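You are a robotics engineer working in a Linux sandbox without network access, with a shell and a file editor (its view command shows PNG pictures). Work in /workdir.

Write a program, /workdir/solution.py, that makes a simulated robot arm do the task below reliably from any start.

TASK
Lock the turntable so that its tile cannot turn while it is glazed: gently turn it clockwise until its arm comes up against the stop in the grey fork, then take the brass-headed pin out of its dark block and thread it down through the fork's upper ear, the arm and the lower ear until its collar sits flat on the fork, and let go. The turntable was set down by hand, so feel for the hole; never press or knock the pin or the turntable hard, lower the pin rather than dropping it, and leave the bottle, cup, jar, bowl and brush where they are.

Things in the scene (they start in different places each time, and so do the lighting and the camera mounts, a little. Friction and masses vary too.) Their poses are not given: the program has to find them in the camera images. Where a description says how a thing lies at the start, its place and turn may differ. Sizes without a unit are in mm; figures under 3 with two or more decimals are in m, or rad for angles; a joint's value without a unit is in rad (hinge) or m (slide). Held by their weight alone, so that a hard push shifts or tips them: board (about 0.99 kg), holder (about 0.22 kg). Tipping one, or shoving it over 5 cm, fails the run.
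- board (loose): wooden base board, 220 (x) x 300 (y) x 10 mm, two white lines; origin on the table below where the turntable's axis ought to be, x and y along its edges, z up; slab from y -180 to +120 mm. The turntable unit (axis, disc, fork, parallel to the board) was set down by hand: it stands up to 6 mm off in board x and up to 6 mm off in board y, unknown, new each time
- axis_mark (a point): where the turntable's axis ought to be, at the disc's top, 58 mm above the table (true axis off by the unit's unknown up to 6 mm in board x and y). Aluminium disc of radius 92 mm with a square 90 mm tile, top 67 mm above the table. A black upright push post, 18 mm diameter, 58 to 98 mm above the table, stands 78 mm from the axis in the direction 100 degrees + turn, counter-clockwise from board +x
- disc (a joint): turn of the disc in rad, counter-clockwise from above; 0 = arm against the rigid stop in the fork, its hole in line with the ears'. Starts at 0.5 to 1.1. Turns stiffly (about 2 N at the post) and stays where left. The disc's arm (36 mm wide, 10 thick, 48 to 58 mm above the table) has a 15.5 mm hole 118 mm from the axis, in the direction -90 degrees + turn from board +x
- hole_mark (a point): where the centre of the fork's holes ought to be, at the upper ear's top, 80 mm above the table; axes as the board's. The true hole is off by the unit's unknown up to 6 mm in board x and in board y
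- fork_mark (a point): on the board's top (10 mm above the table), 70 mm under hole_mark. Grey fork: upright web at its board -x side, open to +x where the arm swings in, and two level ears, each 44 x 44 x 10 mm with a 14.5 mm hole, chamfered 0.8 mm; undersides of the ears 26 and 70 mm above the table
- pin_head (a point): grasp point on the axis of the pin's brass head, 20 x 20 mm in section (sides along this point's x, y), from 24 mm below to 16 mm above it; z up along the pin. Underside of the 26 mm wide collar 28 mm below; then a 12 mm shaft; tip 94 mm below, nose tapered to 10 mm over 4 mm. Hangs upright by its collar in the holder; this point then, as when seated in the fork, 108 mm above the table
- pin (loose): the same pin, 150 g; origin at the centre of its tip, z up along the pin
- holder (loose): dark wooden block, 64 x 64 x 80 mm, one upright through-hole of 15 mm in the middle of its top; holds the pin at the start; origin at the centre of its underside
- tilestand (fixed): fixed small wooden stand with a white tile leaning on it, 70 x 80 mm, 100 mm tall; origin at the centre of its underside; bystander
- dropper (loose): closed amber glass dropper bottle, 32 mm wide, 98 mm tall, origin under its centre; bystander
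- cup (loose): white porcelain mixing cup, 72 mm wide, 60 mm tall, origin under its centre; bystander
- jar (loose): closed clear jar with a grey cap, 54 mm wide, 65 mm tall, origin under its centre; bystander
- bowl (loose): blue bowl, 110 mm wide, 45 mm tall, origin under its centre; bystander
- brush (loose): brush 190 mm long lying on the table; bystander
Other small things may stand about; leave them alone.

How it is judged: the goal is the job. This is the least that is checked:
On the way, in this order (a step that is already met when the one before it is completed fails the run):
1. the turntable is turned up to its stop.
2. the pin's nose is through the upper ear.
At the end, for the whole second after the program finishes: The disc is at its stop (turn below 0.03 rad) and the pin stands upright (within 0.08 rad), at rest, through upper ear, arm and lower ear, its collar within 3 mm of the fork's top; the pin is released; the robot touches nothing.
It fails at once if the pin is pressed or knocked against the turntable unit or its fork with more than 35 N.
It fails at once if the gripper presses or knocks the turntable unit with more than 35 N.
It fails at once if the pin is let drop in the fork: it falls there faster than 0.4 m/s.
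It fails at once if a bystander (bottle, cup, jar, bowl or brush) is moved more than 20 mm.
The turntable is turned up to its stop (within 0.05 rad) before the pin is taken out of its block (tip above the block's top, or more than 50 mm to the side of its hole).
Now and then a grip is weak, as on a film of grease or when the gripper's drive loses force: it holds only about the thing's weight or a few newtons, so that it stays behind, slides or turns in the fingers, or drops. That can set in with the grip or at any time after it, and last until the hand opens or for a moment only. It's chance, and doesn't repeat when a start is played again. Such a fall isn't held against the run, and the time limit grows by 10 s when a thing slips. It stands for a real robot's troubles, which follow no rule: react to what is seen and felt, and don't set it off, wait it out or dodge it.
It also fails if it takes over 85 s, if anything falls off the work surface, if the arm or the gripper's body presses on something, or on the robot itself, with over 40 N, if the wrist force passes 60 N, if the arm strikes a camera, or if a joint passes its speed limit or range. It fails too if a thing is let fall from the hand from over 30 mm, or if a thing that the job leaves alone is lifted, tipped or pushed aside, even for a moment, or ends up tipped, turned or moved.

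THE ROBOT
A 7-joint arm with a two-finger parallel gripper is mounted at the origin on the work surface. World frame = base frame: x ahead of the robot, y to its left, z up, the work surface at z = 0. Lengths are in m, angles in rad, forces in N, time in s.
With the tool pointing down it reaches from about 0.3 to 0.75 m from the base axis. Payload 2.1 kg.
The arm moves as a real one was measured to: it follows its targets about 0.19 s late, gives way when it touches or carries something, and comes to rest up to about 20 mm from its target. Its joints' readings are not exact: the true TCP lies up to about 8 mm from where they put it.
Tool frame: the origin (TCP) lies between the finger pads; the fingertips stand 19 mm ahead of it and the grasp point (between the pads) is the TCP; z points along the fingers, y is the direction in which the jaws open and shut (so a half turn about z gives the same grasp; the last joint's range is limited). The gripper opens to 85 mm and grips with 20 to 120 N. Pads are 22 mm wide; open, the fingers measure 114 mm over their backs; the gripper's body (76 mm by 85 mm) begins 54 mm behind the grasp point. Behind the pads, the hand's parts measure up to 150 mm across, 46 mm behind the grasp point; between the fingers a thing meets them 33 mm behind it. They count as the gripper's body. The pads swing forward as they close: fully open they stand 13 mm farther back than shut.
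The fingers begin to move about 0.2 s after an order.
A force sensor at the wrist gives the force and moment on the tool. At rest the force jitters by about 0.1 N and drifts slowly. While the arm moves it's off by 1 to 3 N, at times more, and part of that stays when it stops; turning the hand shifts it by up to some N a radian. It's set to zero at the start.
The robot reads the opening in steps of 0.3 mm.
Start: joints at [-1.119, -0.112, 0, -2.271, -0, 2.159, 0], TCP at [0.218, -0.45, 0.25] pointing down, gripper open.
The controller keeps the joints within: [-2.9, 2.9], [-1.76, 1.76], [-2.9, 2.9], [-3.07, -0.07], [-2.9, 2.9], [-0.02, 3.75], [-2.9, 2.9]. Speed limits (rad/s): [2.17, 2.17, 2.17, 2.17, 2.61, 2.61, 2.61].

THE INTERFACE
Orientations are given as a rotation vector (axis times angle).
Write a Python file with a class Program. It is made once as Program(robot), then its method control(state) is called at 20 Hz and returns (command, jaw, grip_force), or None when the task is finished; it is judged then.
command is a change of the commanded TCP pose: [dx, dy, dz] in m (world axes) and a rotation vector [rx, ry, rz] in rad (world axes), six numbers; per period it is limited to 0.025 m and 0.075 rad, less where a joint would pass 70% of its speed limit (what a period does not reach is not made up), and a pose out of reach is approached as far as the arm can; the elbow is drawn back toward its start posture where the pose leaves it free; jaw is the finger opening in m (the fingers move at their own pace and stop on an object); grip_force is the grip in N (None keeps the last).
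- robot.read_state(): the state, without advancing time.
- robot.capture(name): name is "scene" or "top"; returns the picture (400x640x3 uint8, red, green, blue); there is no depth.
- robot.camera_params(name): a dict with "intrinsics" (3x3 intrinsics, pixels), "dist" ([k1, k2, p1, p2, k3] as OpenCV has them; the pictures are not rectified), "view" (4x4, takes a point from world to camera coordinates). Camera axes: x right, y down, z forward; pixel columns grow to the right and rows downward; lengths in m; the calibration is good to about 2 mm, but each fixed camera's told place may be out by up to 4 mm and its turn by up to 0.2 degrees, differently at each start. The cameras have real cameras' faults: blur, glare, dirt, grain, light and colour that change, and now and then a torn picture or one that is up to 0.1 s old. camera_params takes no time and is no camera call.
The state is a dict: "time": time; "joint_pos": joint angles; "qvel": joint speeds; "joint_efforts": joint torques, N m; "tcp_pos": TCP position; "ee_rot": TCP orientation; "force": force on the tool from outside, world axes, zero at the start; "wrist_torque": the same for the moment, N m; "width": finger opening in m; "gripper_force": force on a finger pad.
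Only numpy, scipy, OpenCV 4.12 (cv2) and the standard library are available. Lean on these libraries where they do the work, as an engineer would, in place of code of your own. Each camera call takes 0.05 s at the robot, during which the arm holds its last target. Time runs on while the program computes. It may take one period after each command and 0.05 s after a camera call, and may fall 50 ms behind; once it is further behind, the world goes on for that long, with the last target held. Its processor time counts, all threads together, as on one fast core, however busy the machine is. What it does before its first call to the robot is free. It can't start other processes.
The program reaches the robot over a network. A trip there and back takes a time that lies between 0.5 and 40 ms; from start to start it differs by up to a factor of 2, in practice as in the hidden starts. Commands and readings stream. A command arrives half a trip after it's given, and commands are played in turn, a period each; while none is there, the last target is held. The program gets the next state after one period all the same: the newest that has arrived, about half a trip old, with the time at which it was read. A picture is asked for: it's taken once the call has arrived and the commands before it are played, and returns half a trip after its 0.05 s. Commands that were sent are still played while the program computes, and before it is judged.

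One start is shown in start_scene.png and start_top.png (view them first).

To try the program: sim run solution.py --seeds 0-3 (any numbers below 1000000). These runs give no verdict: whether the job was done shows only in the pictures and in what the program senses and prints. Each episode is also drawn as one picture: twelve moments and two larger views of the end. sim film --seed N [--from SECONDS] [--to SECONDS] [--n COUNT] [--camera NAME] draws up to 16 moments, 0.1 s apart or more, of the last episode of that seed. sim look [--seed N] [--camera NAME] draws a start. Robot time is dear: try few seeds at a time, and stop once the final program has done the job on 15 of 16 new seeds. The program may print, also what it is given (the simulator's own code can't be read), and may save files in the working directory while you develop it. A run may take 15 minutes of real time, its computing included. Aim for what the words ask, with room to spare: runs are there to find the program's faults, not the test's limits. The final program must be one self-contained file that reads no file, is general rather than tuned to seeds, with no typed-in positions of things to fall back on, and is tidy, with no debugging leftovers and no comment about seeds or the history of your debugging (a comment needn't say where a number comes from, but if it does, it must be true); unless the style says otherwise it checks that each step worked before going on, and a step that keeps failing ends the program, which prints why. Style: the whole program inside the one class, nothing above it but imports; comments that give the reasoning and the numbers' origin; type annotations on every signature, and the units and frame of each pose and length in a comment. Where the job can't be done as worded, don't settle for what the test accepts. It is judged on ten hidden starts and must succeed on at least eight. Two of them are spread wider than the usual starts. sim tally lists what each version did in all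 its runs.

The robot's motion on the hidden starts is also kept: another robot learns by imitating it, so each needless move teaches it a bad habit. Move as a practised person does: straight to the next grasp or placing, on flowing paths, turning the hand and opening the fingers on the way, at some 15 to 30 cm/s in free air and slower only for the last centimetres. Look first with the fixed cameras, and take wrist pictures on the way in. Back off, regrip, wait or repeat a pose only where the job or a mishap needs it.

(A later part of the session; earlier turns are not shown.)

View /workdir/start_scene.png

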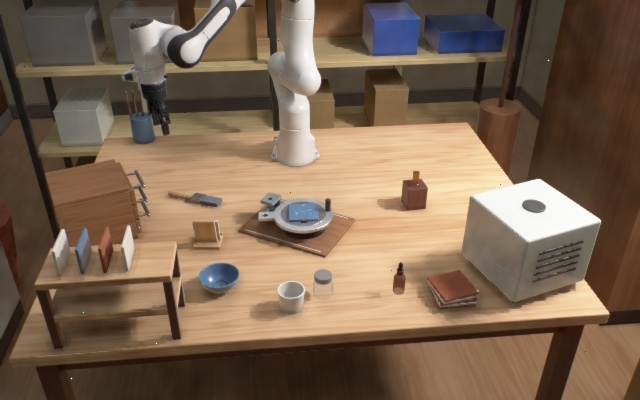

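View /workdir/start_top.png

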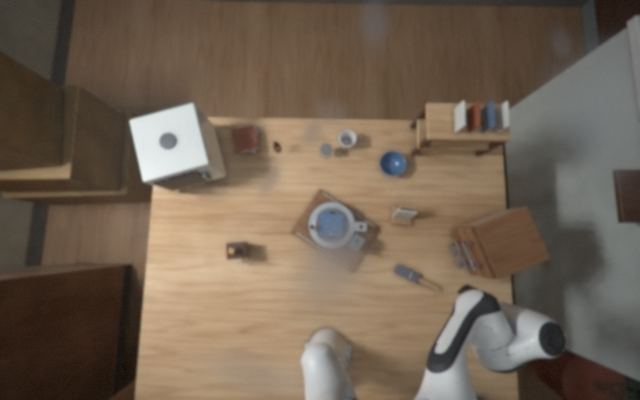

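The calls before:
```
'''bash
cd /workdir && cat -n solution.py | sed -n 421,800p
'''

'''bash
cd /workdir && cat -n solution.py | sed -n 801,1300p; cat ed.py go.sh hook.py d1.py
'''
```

```text
   421	        self.holder = poses["scene"]
   422	        if rise is not None:
   423	            self.head_yaw = self.bearing(self.rot.apply([0, 1, 0]))
   424	            yield from self.reach_head(self.hole() + rise * self.UP)
   425	        elif self.brass(picture, self.holder_collar() + 0.026 * self.UP) > 0.5 * self.brass_in_holder:
   426	            self.head_yaw = self.find_head_yaw(picture)
   427	            yield from self.reach_head(self.holder_collar())
   428	        else:
   429	            return (yield from self.pick_up_fallen())
   430	        return (yield from self.grasp_pin())
   431	
   432	    def pick_up_fallen(self) -> Checked:
   433	        """Grip the head of the lying pin with the hand leaning over it, so that it can be turned upright."""
   434	        yield from self.travel(self.home, self.downward(self.bearing(self.home)), self.home[2], rise=0.3, sink=0.1, overlap=0.1)
   435	        yield from self.wait(0.3)
   436	        head, axis = self.find_fallen({name: self.look(name) for name in self.cameras})
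   437	        tcp, rot = self.plan_pick(head, axis)
   438	        self.jaw = self.OPENING
   439	        yield from self.travel(self.to_arm(tcp) + 0.06 * self.UP, rot, 0.21, rise=0.3, sink=1.2, overlap=0.7)
   440	        yield from self.wait()
   441	        yield from self.settle()
   442	        self.steer(self.to_arm(tcp), 1.4)
   443	        if not (yield from self.lower()):
   444	            return False
   445	        yield from self.wait(0.4)
   446	        if not (yield from self.close()):
   447	            return False
   448	        self.hold(head - 0.090 * axis, axis, [0.004, 0.0012, 0.004, 0.01])
   449	        self.doubt_grip()
   450	        self.doubt_grip()  # twice, as its slope on the ground is only roughly seen
   451	        return True
   452	
   453	    def plan_pick(self, head: np.ndarray, axis: np.ndarray) -> tuple[np.ndarray, Rotation]:
   454	        """TCP position (m, scene frame) and orientation that grip a lying pin's head, clear of what is about.
   455	
   456	        The more the hand leans toward the head's end now, the less it must lean once the pin is upright.
   457	        """
   458	        yaw = self.bearing(axis)
   459	        middle = (head + self.hole()) / 2
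   460	        half_turn = np.pi * (abs(self.twist(yaw, middle)) > np.pi / 2)
   461	        # Corners (m, tool frame) of the open fingers, the knuckles, the gripper's body and the wrist.
   462	        corners = np.array([[side * x, flank * y, z] for side in (-1, 0, 1) for flank in (-1, 1) for x, y, z in (
   463	            (0.011, 0.023, 0.019), (0.011, 0.030, 0.019), (0.008, 0.037, 0.012), (0.015, 0.050, -0.020),
   464	            (0.015, 0.067, -0.046), (0.038, 0.042, -0.054), (0.038, 0.0, -0.054), (0.045, 0.030, -0.150))])
   465	        for lift, lean in ((0.0, 0.7), (0.0, 0.45), (0.005, 0.7), (0.005, 0.45), (0.009, 0.7), (0.009, 0.45), (0.005, 0.3)):
   466	            rot = Rotation.from_rotvec(lean * self.about_z(yaw)[:, 1]) * self.downward(yaw + half_turn)
   467	            # The pads stay off the collar, and reach down to 8 mm below the head's axis.
   468	            tcp = head + 0.005 * axis + (0.0135 + lift) * self.UP
   469	            points = tcp + rot.apply(corners)
   470	            wrist = tcp - self.TCP_REACH * rot.apply(self.UP)
   471	            in_reach = np.linalg.norm(wrist - self.LINKS[0][1] * self.UP) < 0.78  # m from the shoulder
   472	            if in_reach and (points[:, 2] > self.ground(points) - 0.001).all():
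   473	                return tcp, rot
   474	        raise RuntimeError("the pin has fallen where the hand cannot grip it")
   475	
   476	    # ------------------------------------------------------------------ moving
   477	
   478	    def tick(self, change: np.ndarray | float = 0.0) -> np.ndarray:
   479	        """Advance the plan by its strokes and `change` (m, rad; world axes); return the command that follows it.
   480	
   481	        Dry friction stalls each joint short of its target, about 5 mm at the TCP. So the target is
   482	        set ahead by the spring stretch that overcomes it, and a mild PI loop removes the rest.
   483	        """
   484	        state = self.state
   485	        change = change + sum((stroke.pop(0) for stroke in self.strokes), np.zeros(6))
   486	        self.strokes = [stroke for stroke in self.strokes if stroke]
   487	        self.pos, self.rot = self.pos + change[:3], Rotation.from_rotvec(change[3:]) * self.rot
   488	        self.trail = self.trail[-7:] + [(state["time"], self.pos, self.rot)]
   489	        undo = Rotation.from_matrix(self.tool.T)
   490	        errors = np.array([np.r_[pos - self.tcp, (rot * undo).as_rotvec()] for _, pos, rot in self.trail])
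   491	        times = [time for time, _, _ in self.trail]
   492	        error = np.array([np.interp(state["time"] - self.LAG, times, column) for column in errors.T])
   493	        velocity = change / self.DT
   494	
   495	        # At speed the error is lag rather than stall, and must not wind up the integral.
   496	        limit = np.repeat([0.003, 0.015], 3)
   497	        self.trim += 1.3 * self.DT * np.clip(error, -limit, limit) / (1 + (np.linalg.norm(velocity[:3]) / 0.05) ** 2)
   498	        at_tcp, at_flange = self.jacobians(state["joint_pos"])
   499	        spring = self.JOINT_SPRING + at_flange.T @ self.FLANGE_SPRING @ at_flange
   500	        sense = np.tanh(np.linalg.pinv(at_tcp) @ (velocity + 3.5 * error) / 0.03)
   501	        self.boost += 0.36 * (0.85 * at_tcp @ np.linalg.solve(spring, self.FRICTION * sense) - self.boost)
   502	        ahead = 0.3 * error + self.trim + 0.035 * velocity + self.boost
   503	
   504	        # The robot's controller goes by its own readings, so their errors are put back in.
   505	        pos = self.pos + ahead[:3] + state["tcp_pos"] - self.tcp
   506	        rot = Rotation.from_rotvec(state["ee_rot"]) * undo * Rotation.from_rotvec(ahead[3:]) * self.rot
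   507	        command = np.r_[pos - self.sent[0], (rot * self.sent[1].inv()).as_rotvec()]
   508	        self.sent = (pos, rot)
   509	        return command
   510	
   511	    def joint_frames(self, joints: np.ndarray) -> np.ndarray:
   512	        """The seven joints' 4x4 frames (m, arm frame) for the angles as read; each turns about its z."""
   513	        frames = [np.eye(4)]
   514	        for (a, d, alpha), angle in zip(self.LINKS, joints + self.JOINT_ZERO):
   515	            c, s, ca, sa = np.cos(angle), np.sin(angle), np.cos(alpha), np.sin(alpha)
   516	            frames.append(frames[-1] @ [[c, -s, 0, a], [s * ca, c * ca, -sa, -d * sa], [s * sa, c * sa, ca, d * ca], [0, 0, 0, 1]])
   517	        return np.array(frames[1:])
   518	
   519	    def jacobians(self, joints: np.ndarray) -> list[np.ndarray]:
   520	        """6x7 Jacobians (world axes) at the TCP and at the flange."""
   521	        frames = self.joint_frames(joints)
   522	        axes, origins = frames[:, :3, 2], frames[:, :3, 3]
   523	        return [np.vstack([np.cross(axes, origins[-1] + reach * axes[-1] - origins).T, axes.T])
   524	                for reach in (self.TCP_REACH, self.FLANGE_REACH)]
   525	
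   526	    def stroke(self, change: np.ndarray, duration: float, delay: float = 0.0) -> None:
   527	        """Queue a smooth move by `change` (m, then rad if given; world axes). Strokes that overlap blend."""
   528	        count = max(round(duration / self.DT), 2)
   529	        phase = (np.arange(count) + 0.5) / count
   530	        ramp = min(0.5, 0.75 / duration)
   531	        pace = np.sin(np.pi / 2 * np.minimum(np.minimum(phase, 1 - phase) / ramp, 1)) ** 2
   532	        shares = np.r_[np.zeros(round(delay / self.DT)), pace / pace.sum()]
   533	        self.strokes.append(list(np.outer(shares, np.r_[change, np.zeros(6 - len(change))])))
   534	
   535	    def goal(self) -> np.ndarray:
   536	        """Where the queued strokes end (TCP, arm frame)."""
   537	        return self.pos + sum((np.sum(stroke, axis=0)[:3] for stroke in self.strokes), np.zeros(3))
   538	
   539	    def steer(self, goal: np.ndarray, duration: float) -> None:
   540	        """Bend the move under way so that it ends at `goal` (TCP, arm frame)."""
   541	        self.stroke(goal - self.goal(), duration)
   542	
   543	    def wait(self, duration: float | None = None) -> Steps:
   544	        """Follow the plan for `duration` s, or to the end of its strokes."""
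   545	        count = max(map(len, self.strokes), default=0) if duration is None else round(duration / self.DT)
   546	        for _ in range(count):
   547	            yield self.tick()
   548	
   549	    def travel(self, goal: np.ndarray, rot: Rotation, height: float, rise: float, sink: float, overlap: float,
   550	               loaded: bool = False) -> Steps:
   551	        """Arch over to `goal` (TCP, arm frame) by way of `height` (m), turning the hand to `rot` meanwhile.
   552	
   553	        The hand rises for `rise` s before it sets off, and sinks for `sink` s, of which `overlap` s
   554	        fall within the crossing. Returns once the hand is above the goal, still on its way down,
   555	        or, if `loaded`, as soon as the pin is lost.
   556	        """
   557	        start = self.goal()
   558	        turn = self.turn_to(rot, goal)
   559	        crossing = max(np.linalg.norm((goal - start)[:2]) / self.SPEED, np.linalg.norm(turn) / self.TURN_SPEED, 0.3) + 0.75
   560	        if start[2] < height - 0.01:
   561	            self.stroke((height - start[2]) * self.UP, rise + 0.55)
   562	        else:
   563	            rise = 0.0
   564	            self.stroke((height - start[2]) * self.UP, crossing)
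   565	        self.stroke(np.r_[(goal - start)[:2], 0, turn], crossing, rise)
   566	        self.stroke((goal[2] - height) * self.UP, sink, rise + crossing - overlap)
   567	        for _ in range(round((rise + crossing) / self.DT)):
   568	            yield self.tick()
   569	            if loaded and not self.holding():
   570	                return
   571	
   572	    def lower(self) -> Checked:
   573	        """Finish the way down with the open hand; if it lands on something, go up again."""
   574	        zero = np.mean(self.forces[-8:], axis=0)
   575	        while max(map(len, self.strokes), default=0) > 3:  # the next step may blend into the last periods
   576	            yield self.tick()
   577	            if np.mean(self.forces[-2:], axis=0)[2] - zero[2] > 7.0:
   578	                self.strokes = []
   579	                self.steer(self.tcp + 0.06 * self.UP, 0.8)
   580	                yield from self.wait()
   581	                return False
   582	        return True
   583	
   584	    def settle(self) -> Steps:
   585	        """Let the arm catch up with the plan in free air, making up for any command that the robot cut short."""
   586	        yield from self.wait(0.25)
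   587	        error = np.r_[self.pos - self.tcp, (self.rot * Rotation.from_matrix(self.tool.T)).as_rotvec()]
   588	        rest = self.beyond(error, np.repeat([0.008, 0.04], 3), np.repeat([0.05, 0.3], 3))
   589	        for _ in range(12 * rest.any()):
   590	            self.trim += rest / 12
   591	            yield self.tick()
   592	
   593	    def brake(self) -> Steps:
   594	        """Fade out the moves under way."""
   595	        self.strokes = [[change * share for change, share in zip(stroke, np.linspace(1, 0, 7))] for stroke in self.strokes]
   596	        yield from self.wait()
   597	
   598	    def twist(self, yaw: float, place: np.ndarray) -> float:
   599	        """Roughly the last joint's angle (rad) for a downward hand with `yaw` at `place` (m, world frame)."""
   600	        return self.wrap(self.bearing(place) - yaw, 2 * np.pi)
   601	
   602	    def turn_to(self, rot: Rotation, place: np.ndarray) -> np.ndarray:
   603	        """Rotation vector (world axes) that takes the hand to `rot` at `place`, the way round that the last joint allows."""
   604	        turn = (rot * self.rot.inv()).as_rotvec()
   605	        if abs(self.state["joint_pos"][6] + self.bearing(place) - self.bearing(self.tcp) - turn[2]) > np.pi:
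   606	            turn *= 1 - 2 * np.pi / np.linalg.norm(turn)
   607	        return turn
   608	
   609	    @staticmethod
   610	    def downward(yaw: float) -> Rotation:
   611	        """The hand pointing down, tool x at `yaw` rad from world +x."""
   612	        return Rotation.from_euler("xz", [np.pi, yaw])
   613	
   614	    @staticmethod
   615	    def about_z(angle: float) -> np.ndarray:
   616	        c, s = np.cos(angle), np.sin(angle)
   617	        return np.array([[c, -s, 0], [s, c, 0], [0, 0, 1]])
   618	
   619	    @staticmethod
   620	    def bearing(vector: np.ndarray) -> float:
   621	        return np.arctan2(vector[1], vector[0])
   622	
   623	    @staticmethod
   624	    def wrap(angle: float, period: float) -> float:
   625	        return (angle + period / 2) % period - period / 2
   626	
   627	    @staticmethod
   628	    def beyond(value: np.ndarray, noise: np.ndarray | float, most: np.ndarray | float) -> np.ndarray:
   629	        """The part of `value` that exceeds `noise`, limited to `most`."""
   630	        return np.clip(value - np.clip(value, -noise, noise), -most, most)
   631	
   632	    # ------------------------------------------------------------------ scene frame against arm frame
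   633	
   634	    def offset_basis(self, point: np.ndarray) -> np.ndarray:
   635	        """How self.offset adds up at `point`: the arm's radial, sideways and height errors, the camera's x and y."""
   636	        return np.hstack([self.about_z(self.bearing(point)), np.eye(3)[:, :2]])
   637	
   638	    def to_arm(self, point: np.ndarray) -> np.ndarray:
   639	        """A point of the scene frame in the arm frame (m)."""
   640	        return point + self.offset_basis(point) @ self.offset
   641	
   642	    def to_scene(self, point: np.ndarray) -> np.ndarray:
   643	        """A point of the arm frame in the scene frame (m)."""
   644	        return point - self.offset_basis(point) @ self.offset
   645	
   646	    @staticmethod
   647	    def fuse(mean: np.ndarray, cov: np.ndarray, gauge: np.ndarray, surprise: np.ndarray,
   648	             noise: np.ndarray) -> tuple[np.ndarray, np.ndarray]:
   649	        """Kalman update with a measurement that reads `gauge` @ state and came out `surprise` above expectation."""
   650	        gain = cov @ gauge.T @ np.linalg.inv(gauge @ cov @ gauge.T + noise)
   651	        return mean + gain @ surprise, cov - gain @ gauge @ cov
   652	
   653	    def fuse_offset(self, gauge: np.ndarray, surprise: np.ndarray, noise: np.ndarray) -> None:
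   654	        self.offset, self.offset_cov = self.fuse(self.offset, self.offset_cov, gauge, surprise, noise)
   655	
   656	    def fuse_pin(self, gauge: np.ndarray, surprise: np.ndarray, noise: np.ndarray) -> None:
   657	        self.pin, self.pin_cov = self.fuse(self.pin, self.pin_cov, gauge, surprise, noise)
   658	
   659	    def doubt_grip(self) -> None:
   660	        """Allow for the pin having slid along the fingers, and swung about the pads, 95 mm from its tip."""
   661	        axis, swing = self.pin_axes()
   662	        for change in (np.r_[0.015 * axis, 0], 0.04 * np.r_[-0.095 * swing, 1]):
   663	            self.pin_cov = self.pin_cov + np.outer(change, change)
   664	
   665	    def snapshot(self) -> tuple[np.ndarray, Frame, np.ndarray]:
   666	        """A scene picture, the tool's frame (scene frame) in it, and how far the TCP moved (m) during the call."""
   667	        self.read(self.robot.read_state())
   668	        before = self.tcp
   669	        picture = self.robot.capture("scene").astype(np.float32)
   670	        self.read(self.robot.read_state())
   671	        moved = self.tcp - before
   672	        return picture, (self.tool, self.to_scene(before + 0.45 * moved)), moved
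   673	
   674	    def sight_fingers(self) -> np.ndarray:
   675	        """Correct the frames' difference by where the open fingers show in a picture; return the picture."""
   676	        picture, frame, moved = self.snapshot()
   677	        half = self.state["width"] * 500  # mm from the middle to a pad
   678	        end = 19 - 13 * (half / 42.5) ** 2.3  # mm from the TCP to the fingertips, which swing back as they open
   679	        fingers, linkage = [], []
   680	        for side in (-1, 1):  # a pad and its narrower back, sized from pictures
   681	            fingers += [self.box(-11, 11, *sorted([side * half, side * (half + 6.5)]), end - 40, end),
   682	                        self.box(-7.5, 7.5, *sorted([side * (half + 6.5), side * (half + 13)]), end - 40, end - 6)]
   683	            linkage += [self.box(-11, 11, *sorted([side * (half - 10), side * (half + 30)]), -70, end - 38)]
   684	        shift, match = self.spot(picture, fingers, linkage, frame, (6, 8))
   685	        self.offset_cov = self.offset_cov + np.diag([0.0006, 0.0006, 0.0006, 0, 0]) ** 2  # errors change with posture
   686	        if match > 0.8:
   687	            slope = self.pixels_per_metre(frame[1])
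   688	            smear = 0.6 * slope @ moved  # the picture's age is not known exactly
   689	            self.fuse_offset(-slope @ self.offset_basis(frame[1]), shift, 0.3 ** 2 * np.eye(2) + np.outer(smear, smear))
   690	        return picture
   691	
   692	    def sight_tip(self) -> bool:
   693	        """Correct the pin's place in the hand by where its shaft shows in a picture.
   694	
   695	        Returns true if the pin is so far off that the hand should move and look again.
   696	        """
   697	        for _ in range(3):  # a torn picture matches badly
   698	            picture, (axes, tcp), moved = self.snapshot()
   699	            tip = tcp + axes @ self.pin[:3]
   700	            shift, lean, match = self.spot_shaft(picture, tip)
   701	            if match > 0.45:
   702	                break
   703	        else:
   704	            return False  # touch will have to do
   705	        # In a firm grip the tip shows within about 1 pixel sideways and 1.5 in height.
   706	        if self.slipped or abs(shift[0]) > 1.2 or abs(shift[1]) > 2.0:
   707	            self.doubt_grip()
   708	        self.slipped = False
   709	        slope = self.pixels_per_metre(tip) @ axes
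   710	        rightward = slope[0] / np.linalg.norm(slope[0])
   711	        rightward = rightward - axes[2] * (rightward @ axes[2])  # level, in the tool frame
   712	        axis, swing = self.pin_axes()
   713	        smear = np.r_[0.6 * slope @ (moved @ axes), 0]
   714	        self.fuse_pin(linalg.block_diag(slope, rightward @ swing), np.r_[shift, lean - rightward @ axis],
   715	                      np.diag([0.25, 0.6, 0.022]) ** 2 + np.outer(smear, smear))
   716	        # Through all three holes the pin has room to lean by 0.046 rad.
   717	        return np.linalg.norm(self.rot.apply(self.pin_axes()[0])[:2]) > 0.03 or shift[1] > 4.0
   718	
   719	    def brass(self, picture: np.ndarray, point: np.ndarray) -> float:
   720	        """How much yellower (log of red over blue) the scene picture is at `point` (m, scene frame) than beside it."""
   721	        offsets = np.stack(np.meshgrid([-9, -8, -1, 0, 1, 8, 9], [-1, 0, 1]), axis=-1)
   722	        colour = np.log(self.sample(picture, self.project("scene", point) + offsets) + 8)
   723	        yellow = colour[..., 0] - colour[..., 2]
   724	        return np.median(yellow[:, 2:5]) - np.median(yellow[:, [0, 1, 5, 6]])
   725	
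   726	    def rise_in_fork(self, picture: np.ndarray) -> float | None:
   727	        """Height (m) of the pin's collar above the fork: 0 if seated, None if the pin is not there.
   728	
   729	        The nose can come to rest on the lower ear, the arm or the upper ear, each 22 mm higher.
   730	        """
   731	        for rise in (0.0, 0.022, 0.044, 0.066):
   732	            point = self.hole() + (rise + 0.011) * self.UP  # low on the head, so that the next rise misses it
   733	            if self.brass(picture, point) - self.brass(self.background, point) > 0.18:
   734	                return rise
   735	        return None
   736	
   737	    # ------------------------------------------------------------------ finding the things
   738	
   739	    def survey(self) -> None:
   740	        """Find turntable and holder with both fixed cameras."""
   741	        for _ in range(self.TRIES):
   742	            pictures = {name: self.look(name) for name in self.cameras}
   743	            edges = {name: self.edge_tensor(picture) for name, picture in pictures.items()}
   744	            unit = self.find_unit(pictures, edges)
   745	            holder = unit and self.find_holder(pictures, edges, unit)
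   746	            if holder:
   747	                break
   748	        else:
   749	            raise RuntimeError("the pin's holder is not seen" if unit else "the turntable is not seen")
   750	        self.background = pictures["scene"]
   751	        self.unit = unit["scene"]  # axis x, y (scene frame), board's yaw, disc's turn, axis' offset on the board
   752	        self.hole_shift = np.zeros(3)
   753	        self.holder = holder["scene"]  # x, y (scene frame), yaw
   754	        self.head_yaw = self.find_head_yaw(self.background)
   755	        self.brass_in_holder = self.brass(self.background, self.holder_collar() + 0.026 * self.UP)
   756	        self.top_view, self.top_is_stale = pictures["top"], True
   757	        # The camera's spreads follow from its stated errors. It looks along x at a shallow angle,
   758	        # so the top camera's opinion counts most there.
   759	        self.offset = np.zeros(5)
   760	        self.offset_cov = np.diag([0.002, 0.002, 0.0015, 0.007, 0.0035]) ** 2
   761	        self.top_shift = (unit["top"] - self.unit)[:2]  # m, where the top camera puts a thing less where the scene camera does
   762	        self.fuse_offset(np.eye(5)[3:], self.top_shift, 0.003 ** 2 * np.eye(2))
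   763	
   764	    def look(self, name: str) -> np.ndarray:
   765	        """The median of three pictures, which drops a torn one and some of the grain."""
   766	        a, b, c = (self.robot.capture(name) for _ in range(3))
   767	        return np.maximum(np.minimum(a, b), np.minimum(np.maximum(a, b), c)).astype(np.float32)
   768	
   769	    def post(self, bearing: float) -> np.ndarray:
   770	        """The point of the post (scene frame) at the TCP's height, with the post at `bearing` from the axis."""
   771	        return np.r_[self.unit[:2], self.PUSH_HEIGHT] + self.about_z(bearing) @ [self.POST_ORBIT, 0, 0]
   772	
   773	    def hole(self) -> np.ndarray:
   774	        """The middle of the upper ear's hole, at its top (scene frame)."""
   775	        return np.r_[self.unit[:2], self.FORK_TOP] + self.about_z(self.unit[2]) @ [0, -self.HOLE_ORBIT, 0] + self.hole_shift
   776	
   777	    def centre_hole(self, picture: np.ndarray) -> None:
   778	        """Shift the hole's estimate toward the dark spot that it makes on the ear.
   779	
   780	        That helps along x, where a pixel is 5 mm. Sideways the light falls unevenly into the hole, and
   781	        the outline is the better guide.
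   782	        """
   783	        x, y = np.meshgrid(*[np.linspace(-0.02, 0.02, 41)] * 2)
   784	        light = self.sample(picture, self.project("scene", self.hole() + np.stack([x, y, np.zeros_like(x)], axis=-1))).mean(axis=2)
   785	        spot = np.zeros(2)
   786	        for _ in range(3):
   787	            radius = np.hypot((x - spot[0]) / 1.2, y - spot[1])
   788	            dark = np.maximum(0.92 * np.median(light[(radius > 0.011) & (radius < 0.015)]) - light, 1e-3) * (radius < 0.011)
   789	            spot = np.clip([np.average(x, weights=dark), np.average(y, weights=dark)], -0.005, 0.005)
   790	        self.hole_shift = self.hole_shift + [0.7 * spot[0], 0, 0]
   791	
   792	    def holder_collar(self) -> np.ndarray:
   793	        """The middle of the collar's underside while the pin hangs in the holder (m, scene frame)."""
   794	        return np.r_[self.holder[:2], self.HOLDER_TOP]
   795	
   796	    def renew_top_view(self) -> None:
   797	        """Put the turned disc into the top camera's background, in case the pin should fall on it."""
   798	        picture = self.robot.capture("top").astype(np.float32)
   799	        middle, edge = self.project("top", np.r_[self.unit[:2] + self.top_shift, 0.058] + np.outer([0, 0.15], [0, 1, 0]))
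   800	        disc = cv2.circle(np.zeros(picture.shape[:2], np.float32), np.round(middle).astype(int).tolist(), round(abs(edge - middle)[0]), 1, -1)
```

```text
   801	        share = cv2.blur(disc, (7, 7))[..., None]
   802	        gain = np.median((self.top_view[::8, ::8] + 1) / (picture[::8, ::8] + 1), axis=(0, 1))
   803	        self.top_view, self.top_is_stale = share * gain * picture + (1 - share) * self.top_view, False
   804	
   805	    def ground(self, points: np.ndarray) -> np.ndarray:
   806	        """Height (m) of the table, the turntable or the holder under points of the scene frame."""
   807	        height = np.zeros(points.shape[:-1])
   808	        parts = self.unit_parts() + [self.holder_parts()[0][:1]]
   809	        for part, (axes, origin) in zip(parts, self.unit_frames(self.unit) + self.upright_frame(self.holder)):
   810	            for kind, low, high in part:
   811	                place = (((points - origin) @ axes - (low + high) / 2) / (high - low + 1e-9))[..., :2]
   812	                inside = np.linalg.norm(place, ord=2 if kind == "rod" else np.inf, axis=-1) < 0.5
   813	                height = np.maximum(height, inside * high[2])
   814	        return height
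   815	
   816	    def find_fallen(self, pictures: dict) -> tuple[np.ndarray, np.ndarray]:
   817	        """Middle of the lying pin's head (m, scene frame) and its axis from tip to head.
   818	
   819	        The head is where both pictures have turned yellow, and the pin's flanks are new edges.
   820	        """
   821	        brass, edges, shifts = {}, {}, {"scene": np.zeros(3), "top": np.r_[self.top_shift, 0]}
   822	        for name, before in (("scene", self.background), ("top", self.top_view)):
   823	            change = np.log(pictures[name] + 8) - np.log(before + 8)
   824	            change -= cv2.blur(change, (41, 41))  # light and colour drift
   825	            # A shadow is darker and, in step with that, a little warmer. Most of both is taken out.
   826	            shade = np.minimum(change[..., :1], 0)
   827	            change -= shade * np.float32([0.85, 0.95, 1.1])
   828	            yellow = np.clip(change[..., 1] - change[..., 2], 0.03, 0.2) - 0.03
   829	            brass[name] = cv2.merge([cv2.GaussianBlur(yellow, (0, 0), 1.5)] * 3)
   830	            edges[name] = self.edge_tensor(100 + 200 * change)
   831	
   832	        def yellowness(points: np.ndarray) -> np.ndarray:
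   833	            """Summed over both cameras, at points (m, scene frame)."""
   834	            return sum(self.sample(brass[name], self.project(name, points + shifts[name]))[..., 0] for name in brass)
   835	
   836	        def axis_of(poses: np.ndarray) -> np.ndarray:
   837	            """Poses are rows of the head's x, y, z (m), and the axis' bearing and slope (rad)."""
   838	            return np.stack([np.cos(poses[:, 3]), np.sin(poses[:, 3]), poses[:, 4]], axis=-1) / np.hypot(1, poses[:, 4:])
   839	
   840	        def cost(columns: np.ndarray) -> np.ndarray:
   841	            poses = columns.T
   842	            head, axis = poses[:, None, :3], axis_of(poses)[:, None]
   843	            along = np.tile(np.r_[np.linspace(-0.016, 0.016, 5), np.linspace(-0.086, -0.028, 8)], 2)[:, None]  # m from the head
   844	            merit = 2 * yellowness(head + axis * along[:5]).mean(axis=1)
   845	            for name, weight in (("scene", 1.0), ("top", 0.5)):
   846	                flank = np.cross(axis, self.eye(name) - head)
   847	                flank /= np.linalg.norm(flank, axis=-1, keepdims=True)
   848	                square = 0.0095 * (np.abs(flank[..., 2:]) + np.linalg.norm(flank[..., :2], axis=-1, keepdims=True))
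   849	                points = head + axis * along + flank * np.where(along > -0.02, square, 0.006) * np.repeat([1, -1], 13)[:, None]
   850	                merit += weight * self.edge_score(edges[name], *self.in_image(name, points + shifts[name], axis))
   851	            # Where the pictures leave it open, the pin lies on whatever is under its collar, tipped onto its heavy head.
   852	            afloat = poses[:, 2] - 0.0115 - self.ground(head - 0.022 * axis)[:, 0]
   853	            return 8 * (poses[:, 4] + 0.075) ** 2 - 0.15 * np.exp(-(afloat / 0.005) ** 2) - merit
   854	
   855	        grid = self.table_grid() + np.multiply.outer(np.arange(0.012, 0.1, 0.005), self.UP)[:, None, None]
   856	        votes = yellowness(grid)
   857	        votes[(grid[..., 2] > 0.025) & (np.linalg.norm(grid[..., :2] - self.unit[:2], axis=-1) > 0.19)] = 0
   858	        if votes.max() < 0.08:  # a head seen by just one camera gives about 0.15
   859	            raise RuntimeError("the pin has fallen out of sight")
   860	        x, y, z = grid.reshape(-1, 3)[votes.argmax()]
   861	        bounds = [(x - 0.028, x + 0.02), (y - 0.012, y + 0.012), (max(z - 0.018, 0.010), z + 0.012), (-np.pi, np.pi), (-0.25, 0.25)]
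   862	        pose = optimize.differential_evolution(cost, bounds, strategy="rand1bin", popsize=30, maxiter=80, tol=0, rng=0, polish=False,
   863	                                               vectorized=True, updating="deferred").x
   864	        return pose[:3], axis_of(pose[None])[0]
   865	
   866	    def crowding(self, tcp: np.ndarray, yaw: float) -> float:
   867	        """How unlike bare table the top view is where the knuckles would be, for a hand at `tcp` (m, scene frame)."""
   868	        along, out = np.meshgrid(np.linspace(-0.02, 0.02, 5), np.linspace(0.06, 0.09, 5))
   869	        knuckle = np.stack([along, out, np.zeros_like(out)], axis=-1) @ self.about_z(yaw).T
   870	        places = self.to_arm(tcp) + 0.046 * self.UP + np.array([knuckle, -knuckle])
   871	        table, there = (np.diff(np.log(image + 8), axis=-1) for image in
   872	                        (self.plan_view("top", self.top_view, 0.0)[::4, ::4], self.sample(self.top_view, self.project("top", places))))
   873	        return np.linalg.norm(there - np.median(table, axis=(0, 1)), axis=-1).mean(axis=(1, 2)).max()
   874	
   875	    def unit_parts(self) -> list[list[Solid]]:
   876	        """Board, fork and disc, each about the axis. The fork's web and the arm's end are sized from pictures."""
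   877	        post = 1000 * self.POST_ORBIT * np.array([np.cos(self.POST_BEARING), np.sin(self.POST_BEARING)])
   878	        return [[self.box(-110, 110, -180, 120, 0, 10)],
   879	                [self.box(-32, 22, -140, -96, 70, 80), self.rod(0, -118, 7.25, 80, 80), self.box(-32, 22, -140, -96, 26, 36)],
   880	                [self.box(-45, 45, -45, 45, 60, 67), self.box(-18, 18, -137, -85, 48, 58), self.rod(*post, 9, 58, 98),
   881	                 self.rod(0, 0, 92, 48, 58), self.rod(0, -118, 7.75, 58, 58)]]
   882	
   883	    def unit_frames(self, pose: np.ndarray) -> list[Frame]:
   884	        """`pose` is laid out as self.unit."""
   885	        axis, board = np.r_[pose[:2], 0], self.about_z(pose[2])
   886	        return [(board, axis - board @ np.r_[pose[4:], 0]), (board, axis), (self.about_z(pose[2] + pose[3]), axis)]
   887	
   888	    def upright_frame(self, pose: np.ndarray) -> list[Frame]:
   889	        """`pose` is x, y (m, scene frame) and yaw of a thing that stands on the table."""
   890	        return [(self.about_z(pose[2]), np.r_[pose[:2], 0])]
   891	
   892	    def holder_parts(self) -> list[list[Solid]]:
   893	        return [[self.box(-32, 32, -32, 32, 0, 80), self.rod(0, 0, 11, 84, 123)]]
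   894	
   895	    def plan_view(self, name: str, image: np.ndarray, height: float) -> np.ndarray:
   896	        """`image` resampled on the table grid, lifted to `height` m."""
   897	        return self.sample(image, self.project(name, self.table_grid() + height * self.UP))
   898	
   899	    @staticmethod
   900	    def table_grid() -> np.ndarray:
   901	        """Points 4 mm apart (m, world frame) on the part of the table that the arm reaches."""
   902	        x, y = np.meshgrid(np.arange(0.2, 0.85, 0.004), np.arange(-0.62, 0.62, 0.004), indexing="ij")
   903	        return np.stack([x, y, np.zeros_like(x)], axis=-1)
   904	
   905	    def peaks(self, votes: np.ndarray, count: int) -> np.ndarray:
   906	        """x, y (m) of the highest local maxima of `votes` on the table grid."""
   907	        cells = np.flatnonzero((votes == ndimage.maximum_filter(votes, 11)) & (votes > 0))
   908	        return self.table_grid().reshape(-1, 3)[cells[np.argsort(-votes.flat[cells])[:count]], :2]
   909	
   910	    def find_unit(self, pictures: dict, edges: dict) -> dict | None:
   911	        """The turntable's pose (as self.unit) according to each camera."""
   912	        # The disc is a circle of 23 cells' radius at whose rim grey turns to wood.
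   913	        rows, columns = np.mgrid[-25:26, -25:26]
   914	        radius = np.maximum(np.hypot(rows, columns), 1)
   915	        rim = np.exp(-0.5 * (radius - 23) ** 2) / radius
   916	        votes = {}
   917	        for name, picture in pictures.items():
   918	            colour = np.log(self.plan_view(name, picture, 0.058) + 8)
   919	            down, across = np.gradient(cv2.GaussianBlur(colour[..., 0] - colour[..., 2], (0, 0), 1))
   920	            size = np.hypot(down, across) + 0.02
   921	            votes[name] = cv2.filter2D(down / size, -1, rim * rows) + cv2.filter2D(across / size, -1, rim * columns)
   922	
   923	        board, fork, disc = parts = self.unit_parts()
   924	        angles = np.arange(210) * 2 * np.pi / 210
   925	        turns = np.arange(7, 48)  # in steps of `angles`: the stated 0.5 to 1.1 rad, and 0.3 to spare
   926	        spins = np.array([self.about_z(angle).T for angle in angles])
   927	        for centre in self.peaks(votes["top"] + ndimage.maximum_filter(votes["scene"], (7, 5)), 3):
   928	            # Centre the rim, then swing the fixed and the turning outlines about it.
   929	            axes, scores = {}, np.zeros((2, len(angles)))
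   930	            for name in pictures:
   931	                axes[name] = self.fit(name, edges[name], [[self.rod(0, 0, 92, 58, 58)]], self.upright_frame,
   932	                                      np.r_[centre, 0], [0.01, 0.01, 1e-6])[0] * [1, 1, 0]
   933	                for row, solids in enumerate((board + fork[:1], disc[:3])):
   934	                    for kind, low, high in solids:
   935	                        lid = (kind, low if kind == "rod" else np.r_[low[:2], high[2]], high)
   936	                        points, tangents = self.outline(lid, self.eye(name), 0.007)
   937	                        scores[row] += self.edge_score(edges[name], *self.in_image(name, points @ spins + axes[name], tangents @ spins))
   938	            table = np.array([scores[0] + np.roll(scores[1], -turn) for turn in turns])
   939	            turn, yaw = np.unravel_index(table.argmax(), table.shape)
   940	            fits = {name: self.fit(name, edges[name], parts, self.unit_frames,
   941	                                   np.r_[axes[name][:2], self.wrap(angles[yaw], 2 * np.pi), angles[turns[turn]], 0, 0],
   942	                                   [0.01, 0.01, 0.1, 0.1, 0.005, 0.005]) for name in pictures}
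   943	            if sum(score for _, score in fits.values()) > 0.55:  # true fits give about 0.85, false ones 0.3
   944	                return {name: pose for name, (pose, _) in fits.items()}
   945	        return None
   946	
   947	    def refit_unit(self, picture: np.ndarray) -> None:
   948	        """Update the turntable's pose, which a push or a falling pin may have changed."""
   949	        edges = self.edge_tensor(picture)
   950	        disc = self.unit_parts()[2][:3]
   951	        points, tangents = map(np.vstack, zip(*(self.outline(solid, self.eye("scene"), 0.008) for solid in disc)))
   952	        turns = np.arange(0, 1.3, 0.04)
   953	        spins = np.array([self.about_z(self.unit[2] + turn).T for turn in turns])
   954	        scores = self.edge_score(edges, *self.in_image("scene", points @ spins + np.r_[self.unit[:2], 0], tangents @ spins))
   955	        guess = np.r_[self.unit[:3], turns[scores.argmax()], self.unit[4:]]
   956	        self.unit, _ = self.fit("scene", edges, self.unit_parts(), self.unit_frames, guess, [0.003, 0.003, 0.02, 0.1, 0.001, 0.001])
   957	
   958	    def find_holder(self, pictures: dict, edges: dict, unit: dict) -> dict | None:
   959	        """The holder's x, y (m) and yaw according to each camera."""
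   960	        # Candidates: darker than the table at the block's height, yellower than around at the head's.
   961	        dark, brass = [], []
   962	        for name, picture in pictures.items():
   963	            light = np.log(self.plan_view(name, picture, 0.05) + 8).mean(axis=2)
   964	            table = cv2.medianBlur((40 * light).astype(np.uint8), 51) / 40
   965	            dark.append(np.clip(table - cv2.blur(light, (13, 13)), 0, 0.6) + 0.03)
   966	            colour = np.log(self.plan_view(name, picture, 0.112) + 8)
   967	            yellow = colour[..., 1] - colour[..., 2]
   968	            spot = cv2.GaussianBlur(yellow, (0, 0), 1.5) - cv2.blur(yellow, (15, 15))
   969	            brass.append(ndimage.maximum_filter(np.clip(spot, 0, 0.2), 3) + 0.025)
   970	        votes = dark[0] * dark[1] * sum(brass)
   971	        middle = (unit["scene"] + unit["top"])[:2] / 2
   972	        votes[np.linalg.norm(self.table_grid()[..., :2] - middle, axis=-1) < 0.13] = 0
   973	        best, best_score = None, 0.42  # true fits give 0.6 or more, false ones up to 0.3
   974	        for place in self.peaks(votes, 8):
   975	            # The cameras disagree about the holder as they do about the turntable.
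   976	            poses, score = self.fit_holder(edges, {name: place + unit[name][:2] - middle for name in pictures})
   977	            if score > best_score:
   978	                best, best_score = poses, score
   979	            if score > 0.6:
   980	                break
   981	        return best
   982	
   983	    def fit_holder(self, edges: dict, places: dict) -> tuple[dict, float]:
   984	        """Fit the holder within 2 cm of `places` (x, y in m, by camera); returns the poses and their score."""
   985	        parts = self.holder_parts()
   986	        steps = np.arange(-0.018, 0.019, 0.003)
   987	        shifts = np.stack(np.meshgrid(steps, steps, [0]), axis=-1).reshape(-1, 1, 3)
   988	        yaws = np.arange(9) * np.pi / 18
   989	        table = np.zeros((len(yaws), len(shifts)))
   990	        for name, place in places.items():
   991	            centre = np.r_[place, 0.06]
   992	            slides = self.project(name, centre + shifts) - self.project(name, centre)
   993	            for row, yaw in enumerate(yaws):
   994	                frames = self.upright_frame(np.r_[place, yaw])
   995	                pixels, normals = self.draw(name, self.visible_edges(name, parts, frames, 0.008), frames)
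   996	                table[row] += self.edge_score(edges[name], pixels + slides, normals)
   997	        yaw, shift = np.unravel_index(table.argmax(), table.shape)
   998	        fits = {name: self.fit(name, edges[name], parts, self.upright_frame, np.r_[place + shifts[shift, 0, :2], yaws[yaw]],
   999	                               [0.005, 0.005, 0.2], (1.5, 1, 1, 1)) for name, place in places.items()}
< truncated lines 200-326 >
...aticmethod
  1127	    def edge_tensor(picture: np.ndarray) -> np.ndarray:
  1128	        """Products xx, xy, yy of the colour gradient, relative to the local brightness."""
  1129	        smooth = cv2.GaussianBlur(picture, (0, 0), 0.5)
  1130	        gx, gy = cv2.Scharr(smooth, -1, 1, 0, scale=1 / 32), cv2.Scharr(smooth, -1, 0, 1, scale=1 / 32)
  1131	        total = np.ones((1, 3), np.float32)
  1132	        light = (cv2.blur(cv2.transform(picture, total / 3), (25, 25)) + 10) ** 2
  1133	        return cv2.merge([cv2.transform(product, total) / light for product in (gx * gx, gx * gy, gy * gy)])
  1134	
  1135	    def contrast(self, edges: np.ndarray, pixels: np.ndarray, normals: np.ndarray) -> tuple[np.ndarray, np.ndarray]:
  1136	        """The gradient's strength across and along the model's edges."""
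  1137	        xx, xy, yy = np.moveaxis(self.sample(edges, pixels), -1, 0)
  1138	        across = xx * normals[..., 0] ** 2 + 2 * xy * normals[..., 0] * normals[..., 1] + yy * normals[..., 1] ** 2
  1139	        return np.sqrt(np.maximum(across, 0)), np.sqrt(np.maximum(xx + yy - across, 0))
  1140	
  1141	    def edge_score(self, edges: np.ndarray, pixels: np.ndarray, normals: np.ndarray) -> np.ndarray:
  1142	        """About 0 for an outline laid on the picture at random, 1 if every point lies on a strong edge."""
  1143	        across, along = self.contrast(edges, pixels, normals)
  1144	        return ((across - along) / (across + along + 0.05)).mean(axis=-1)
  1145	
  1146	    def fit(self, name: str, edges: np.ndarray, parts: list[list[Solid]], frames: Callable, guess: np.ndarray,
  1147	            spread: list[float], reaches: tuple[float, ...] = (3, 2, 1.5, 1, 1)) -> tuple[np.ndarray, float]:
  1148	        """Pull a model's edges onto the picture's, from `guess`, good to `spread`; returns pose and score.
  1149	
  1150	        Each round looks for the edge within about `reach` pixels of every point, then takes one
  1151	        least-squares step. `frames` turns a pose into the parts' frames.
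  1152	        """
  1153	        pose, spread, offsets = guess, np.array(spread), np.arange(-5.0, 6.0)
  1154	        for count, reach in enumerate(reaches):
  1155	            if count in (0, 2):
  1156	                visible = self.visible_edges(name, parts, frames(pose), 0.004)
  1157	            pixels, normals = self.draw(name, visible, frames(pose))
  1158	            across, along = self.contrast(edges, pixels[:, None] + offsets[:, None] * normals[:, None], normals[:, None])
  1159	            before, here, after = across[:, :-2], across[:, 1:-1], across[:, 2:]
  1160	            gaps = offsets[1:-1] + np.clip(0.5 * (before - after) / np.minimum(before - 2 * here + after, -1e-6), -0.5, 0.5)
  1161	            weights = ((here >= before) & (here > after)) * np.maximum(here - along[:, 1:-1], 0) / (here + 0.08)
  1162	            weights = weights * np.exp(-0.5 * (gaps / reach) ** 2)
  1163	            chosen = np.arange(len(pixels)), weights.argmax(axis=1)
  1164	            slopes = np.array([((self.draw(name, visible, frames(pose + 0.01 * nudge))[0] - pixels) * normals).sum(axis=1) / 0.01
  1165	                               for nudge in np.diag(spread)])
  1166	            pull = slopes * weights[chosen]
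  1167	            pose = pose + spread * np.linalg.solve(pull @ slopes.T + np.eye(len(pose)), pull @ gaps[chosen] - (pose - guess) / spread)
  1168	        return pose, self.edge_score(edges, *self.draw(name, visible, frames(pose)))
  1169	
  1170	    def cover(self, solids: list[Solid], frame: Frame, corner: np.ndarray, size: int, blur: float) -> np.ndarray:
  1171	        """The share of each pixel that the solids cover, in the scene picture's square of `size` at `corner`."""
  1172	        fine = 6
  1173	        canvas = np.zeros((size * fine, size * fine), np.uint8)
  1174	        for kind, low, high in solids:
  1175	            angles = np.arange(16) * np.pi / 8
  1176	            ring = np.c_[np.cos(angles), np.sin(angles)] if kind == "rod" else np.array([[-1, -1], [-1, 1], [1, 1], [1, -1]])
  1177	            ring = (low + high)[:2] / 2 + ring * (high - low)[:2] / 2
  1178	            points = np.vstack([np.c_[ring, np.full(len(ring), height)] for height in (low[2], high[2])])
  1179	            pixels = (self.project("scene", points @ frame[0].T + frame[1]) - corner + 0.5) * fine - 0.5
  1180	            cv2.fillConvexPoly(canvas, cv2.convexHull(np.round(16 * pixels).astype(np.int32)), 255, shift=4)
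  1181	        return cv2.GaussianBlur(cv2.resize(canvas, (size, size), interpolation=cv2.INTER_AREA) / np.float32(255), (0, 0), blur)
  1182	
  1183	    def spot(self, picture: np.ndarray, solids: list[Solid], ignored: list[Solid], frame: Frame,
  1184	             reach: tuple[int, int]) -> tuple[np.ndarray, float]:
  1185	        """Find solids of one unknown colour before the known background, within `reach` pixels of `frame`.
  1186	
  1187	        Returns their shift in pixels, and the share (0 to 1) of the picture's change there that they
  1188	        explain. Pixels on the `ignored` solids are left out.
  1189	        """
  1190	        corner = np.round(self.project("scene", frame[1])).astype(int) - 24
  1191	        share = self.cover(solids, frame, corner, 48, 0.85)
  1192	        window = ndimage.maximum_filter(share > 0.4, 7) & (self.cover(ignored, frame, corner, 48, 0.6) < 0.05)
  1193	        pixels, share = np.argwhere(window)[:, ::-1] + 16, share[window]
  1194	        around = (share < 0.05).astype(np.float32)
  1195	        now, then = (cv2.GaussianBlur(self.sample(image, np.stack(np.meshgrid(*(corner[:, None] + np.arange(-16, 64))), axis=-1)),
  1196	                                      (0, 0), 0.6) for image in (picture, self.background))
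  1197	        best = np.zeros(2)
  1198	        for step, (wide, high), method in ((1, reach, cv2.INTER_NEAREST), (0.2, (3, 3), cv2.INTER_CUBIC)):
  1199	            shifts = best + step * np.stack(np.meshgrid(np.arange(-wide, wide + 1), np.arange(-high, high + 1)), axis=-1).reshape(-1, 2)
  1200	            grid = (pixels + shifts[:, None]).astype(np.float32)
  1201	            seen, behind = (cv2.remap(image, grid, None, method) for image in (now, then))
  1202	            behind *= ((around @ seen + 1) / (around @ behind + 1))[:, None]  # light and shade have changed
  1203	            change = seen - behind
  1204	            rest = change + share[:, None] * behind
  1205	            misfit = np.einsum("spc,spc->s", rest, rest) - ((share @ rest) ** 2).sum(axis=1) / (share @ share)
  1206	            # The constant stands for grain, so that an empty patch does not count as explained.
  1207	            grain = 30.0 * len(share)
  1208	            matches = 1 - (misfit + grain) / (np.einsum("spc,spc->s", change, change) + grain)
  1209	            best = shifts[matches.argmax()]
  1210	        return best, matches.max()
  1211	
  1212	    def spot_shaft(self, picture: np.ndarray, tip: np.ndarray) -> tuple[np.ndarray, float, float]:
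  1213	        """Find the hanging pin's shaft near `tip` (m, scene frame), before the known background.
  1214	
  1215	        Returns the tip's shift in pixels, the shaft's lean (rad; top to the picture's right) and the
  1216	        share (0 to 1) of the picture's change along it that it explains. The steel mirrors the table
  1217	        and shows only faintly, so all candidates are judged on the same pixels.
  1218	        """
  1219	        end = self.project("scene", tip)
  1220	        slope = self.pixels_per_metre(tip)
  1221	        scale, rising = np.linalg.norm(slope[0]), slope[0, 2] / slope[1, 2]  # pixels per m; columns per row
  1222	        columns, rows = np.round(end)[:, None, None] + np.meshgrid(np.arange(-13, 14), np.arange(-13, 12))
  1223	        seen, behind = (cv2.GaussianBlur(self.sample(image, np.stack([columns, rows], axis=-1)), (0, 0), 0.6)
  1224	                        for image in (picture, self.background))
  1225	        columns, rows = columns - end[0], rows - end[1]
  1226	        table = behind.mean(axis=(0, 1))
  1227	        metric = np.eye(3) - self.DAMP * np.outer(table, table) / (table @ table)  # mere darkening may be the hand's shadow
  1228	        columns = columns - rising * rows
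  1229	
  1230	        def misfits(guesses: np.ndarray, behind: np.ndarray) -> np.ndarray:
  1231	            """Squared error left by each guess of column, row and lean, with the shaft in its best colour."""
  1232	            column, row, lean = guesses.T[..., None]
  1233	            down = rows.ravel() - row
  1234	            across = columns.ravel() - column + rising * row + lean * down / (-slope[1, 2] / scale)
  1235	            radius = scale * np.interp(down, [-2, 0], [0.006, 0.005])
  1236	            # Seen from above, the round end bulges 0.6 pixel below its middle; the blur is 0.85 pixel.
  1237	            share = special.expit(2 * (radius - np.abs(across))) * special.expit(2 * (0.6 - down))
  1238	            change, behind = (seen - behind).reshape(-1, 3) @ metric, behind.reshape(-1, 3) @ metric
  1239	            colour = (share @ change + share ** 2 @ behind) / (share ** 2).sum(axis=1, keepdims=True)
  1240	            return ((change ** 2).sum() + 2 * share @ (change * behind).sum(axis=1) + share ** 2 @ (behind ** 2).sum(axis=1)
  1241	                    - (colour ** 2).sum(axis=1) * (share ** 2).sum(axis=1))
  1242	
  1243	        best, beside = np.zeros(3), np.ones_like(columns)
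  1244	        for ranges in ((np.arange(-6, 6.1), np.arange(-3, 10.1, 2), [0]),
  1245	                       ([-0.5, 0, 0.5], np.arange(-4, 4.1), np.arange(-0.16, 0.17, 0.04)),
  1246	                       (np.arange(-0.3, 0.4, 0.15), np.arange(-0.6, 0.7, 0.2), [-0.025, -0.0125, 0, 0.0125, 0.025])):
  1247	            # Light and shade have changed: take their effect from the pixels beside the shaft.
  1248	            weights = beside[..., None].astype(np.float32)
  1249	            blur = 10 if beside.all() else 2
  1250	            lit = behind * (cv2.GaussianBlur(seen * weights, (0, 0), 3 + blur, sigmaY=blur) + 0.01) \
  1251	                / (cv2.GaussianBlur(behind * weights, (0, 0), 3 + blur, sigmaY=blur) + 0.01)
  1252	            guesses = best + np.stack(np.meshgrid(*ranges), axis=-1).reshape(-1, 3)
  1253	            errors = misfits(guesses, lit)
  1254	            best = guesses[errors.argmin()]
  1255	            beside = np.abs(columns - best[0] + best[2] * rows) > 4.5
  1256	        change = (((seen - lit) @ metric) ** 2).sum(axis=2)
  1257	        return best[:2], best[2], (change.sum() - errors.min()) / (change[~beside].sum() + 1000)
s=open('solution.py').read()
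def cut(a,b,new):
    global s
    i=s.index(a);j=s.index(b,i);s=s[:i]+new+s[j:]
def rep(a,b):
    global s
    assert s.count(a)==1,(a,s.count(a));s=s.replace(a,b)
def save(): open('solution.py','w').write(s)
cat solution.py hook.py $2 > dev.py; sim run dev.py --seeds $1 | grep -v "printed\|drawn" | sed "s#peaks (.*): ##"

Base = Program
class Program(Base):
    def __init__(s, robot):
        s.log=[]; s.pics=[]; s.ev=[]; s.raw=[]; s.tag=''
        class W:
            camera_params=staticmethod(robot.camera_params); read_state=staticmethod(robot.read_state)
            def capture(_,n):
                a=robot.read_state(); im=robot.capture(n); s.raw.append((n,a,robot.read_state(),im)); return im
        np.set_printoptions(precision=1,suppress=True,linewidth=200)
        super().__init__(W())
    def say(s,*a): print('%.2f'%s.state['time'],*a)
    def control(s,st):
        r=super().control(st)
        if r is None:
            import pickle
            pickle.dump(dict(log=s.log,raw=s.raw,cams=s.cameras,ev=s.ev),open('/workdir/data/s_%d.pkl'%round(1e6*abs(s.cameras['top']['view'][0,3])),'wb')); print('id',round(1e6*abs(s.cameras['top']['view'][0,3])))
        else:
            if s.log and s.jaw==0 and s.log[-1][0]['gripper_force']>45 and st['gripper_force']<45: s.say('GRIP DIP',st['gripper_force'],st['width'])
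            e=np.array([np.interp(st['time']-s.LAG,[t for t,_,_ in s.trail],c) for c in np.array([p-s.tcp for _,p,_ in s.trail]).T])
            s.log.append((dict(st,tcp_pos=s.tcp),s.pos,e,s.sent[0]-s.pos,r[0]))
        return r
    def survey(s):
        super().survey(); s.say('unit',np.round(s.unit[:4]*1e3),'holder',np.round(s.holder*1e3),'%.2f'%s.head_yaw,'off',s.offset*1e3)
    def spot(s,pic,solids,ign,frame,reach):
        r=super().spot(pic,solids,ign,frame,reach); s.say('  spot',r[0],'%.2f'%r[1]); s.ev.append(('spot',len(s.raw)-1,frame,r,s.offset.copy())); return r
    def fuse_offset(s,*a):
        super().fuse_offset(*a); s.say('  off',s.offset*1e3,'surprise',np.array(a[1])*(1e3 if len(a[1])==1 else 1)) if s.log else 0; s.ev.append(('off',a,s.state,s.offset.copy()))
    def fuse_pin(s,*a):
        t=s.pin; super().fuse_pin(*a); s.say('  pin',s.pin*1e3,'moved',s.rot.apply((s.pin-t)[:3])*1e3)
    def refit_unit(s,p):
        u=s.unit; super().refit_unit(p); s.say('  refit',(s.unit-u)[:3]*1e3,'turn %.3f'%s.unit[3])
    def hold(s,*a):
        super().hold(*a); s.say('hold',s.pin*1e3,'w %.1f gf %.0f'%(s.state['width']*1e3,s.state['gripper_force']))
    def note_touch(s):
        s.say('TOUCH depth %.1f'%(s.depth()*1e3),'at',(s.tcp-s.over_hole(0,s.rot))*1e3,'F',s.forces[-1]-s.zero); super().note_touch()
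    def slide_home(s):
        n=len(s.forces); r=yield from super().slide_home(); s.say('home',r,(s.tcp-s.over_hole(-.066,s.rot))*1e3,'Fmax',np.abs(np.array(s.forces[n-1:])-s.zero).max(0)); return r
    def crowding(s,*a):
        r=super().crowding(*a); r>.08 and print('   crowd %.2f'%r); return r
    def rise_in_fork(s,p):
        r=super().rise_in_fork(p); s.say('rise',r,[round(float(s.brass(p,q)-s.brass(s.background,q)),2) for q in s.hole()+np.outer([.011,.033,.055,.077],s.UP)],'holder %.2f of %.2f'%(s.brass(p,s.holder_collar()+.026*s.UP),s.brass_in_holder)); return r
    def spot_shaft(s,pic,tip):
        r=super().spot_shaft(pic,tip); s.say('  shaft',r[0],'lean %.3f q %.2f'%r[1:]); s.ev.append(('spot',len(s.raw)-1,(None,tip),(r[0],r[2]),s.offset.copy(),s.background.astype(np.uint8))); return r
    def find_fallen(s,pics):
        s.ev.append(('fallen',{k:getattr(s,k) for k in('background','top_view','top_shift','unit','holder','hole_shift')},pics))
        r=super().find_fallen(pics); s.say('fallen',r[0]*1e3,r[1]*100); return r
    def plan_pick(s,*a):
        r=super().plan_pick(*a); s.say('pick',r[0]*1e3,r[1].apply(s.UP)*100); return r
DROP_AT=2.1

Logged = Program
class Program(Logged):
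    DROP = {0: 1.9}
    def hold(s,*a):
        super().hold(*a)
        if not hasattr(s,'t_drop'): s.t_drop=s.state['time']+DROP_AT
    def control(s,st):
        r=super().control(st)
        if r is not None and 0<st['time']-getattr(s,'t_drop',1e9)<.3: return r[0],.03,r[2]
        return r
```

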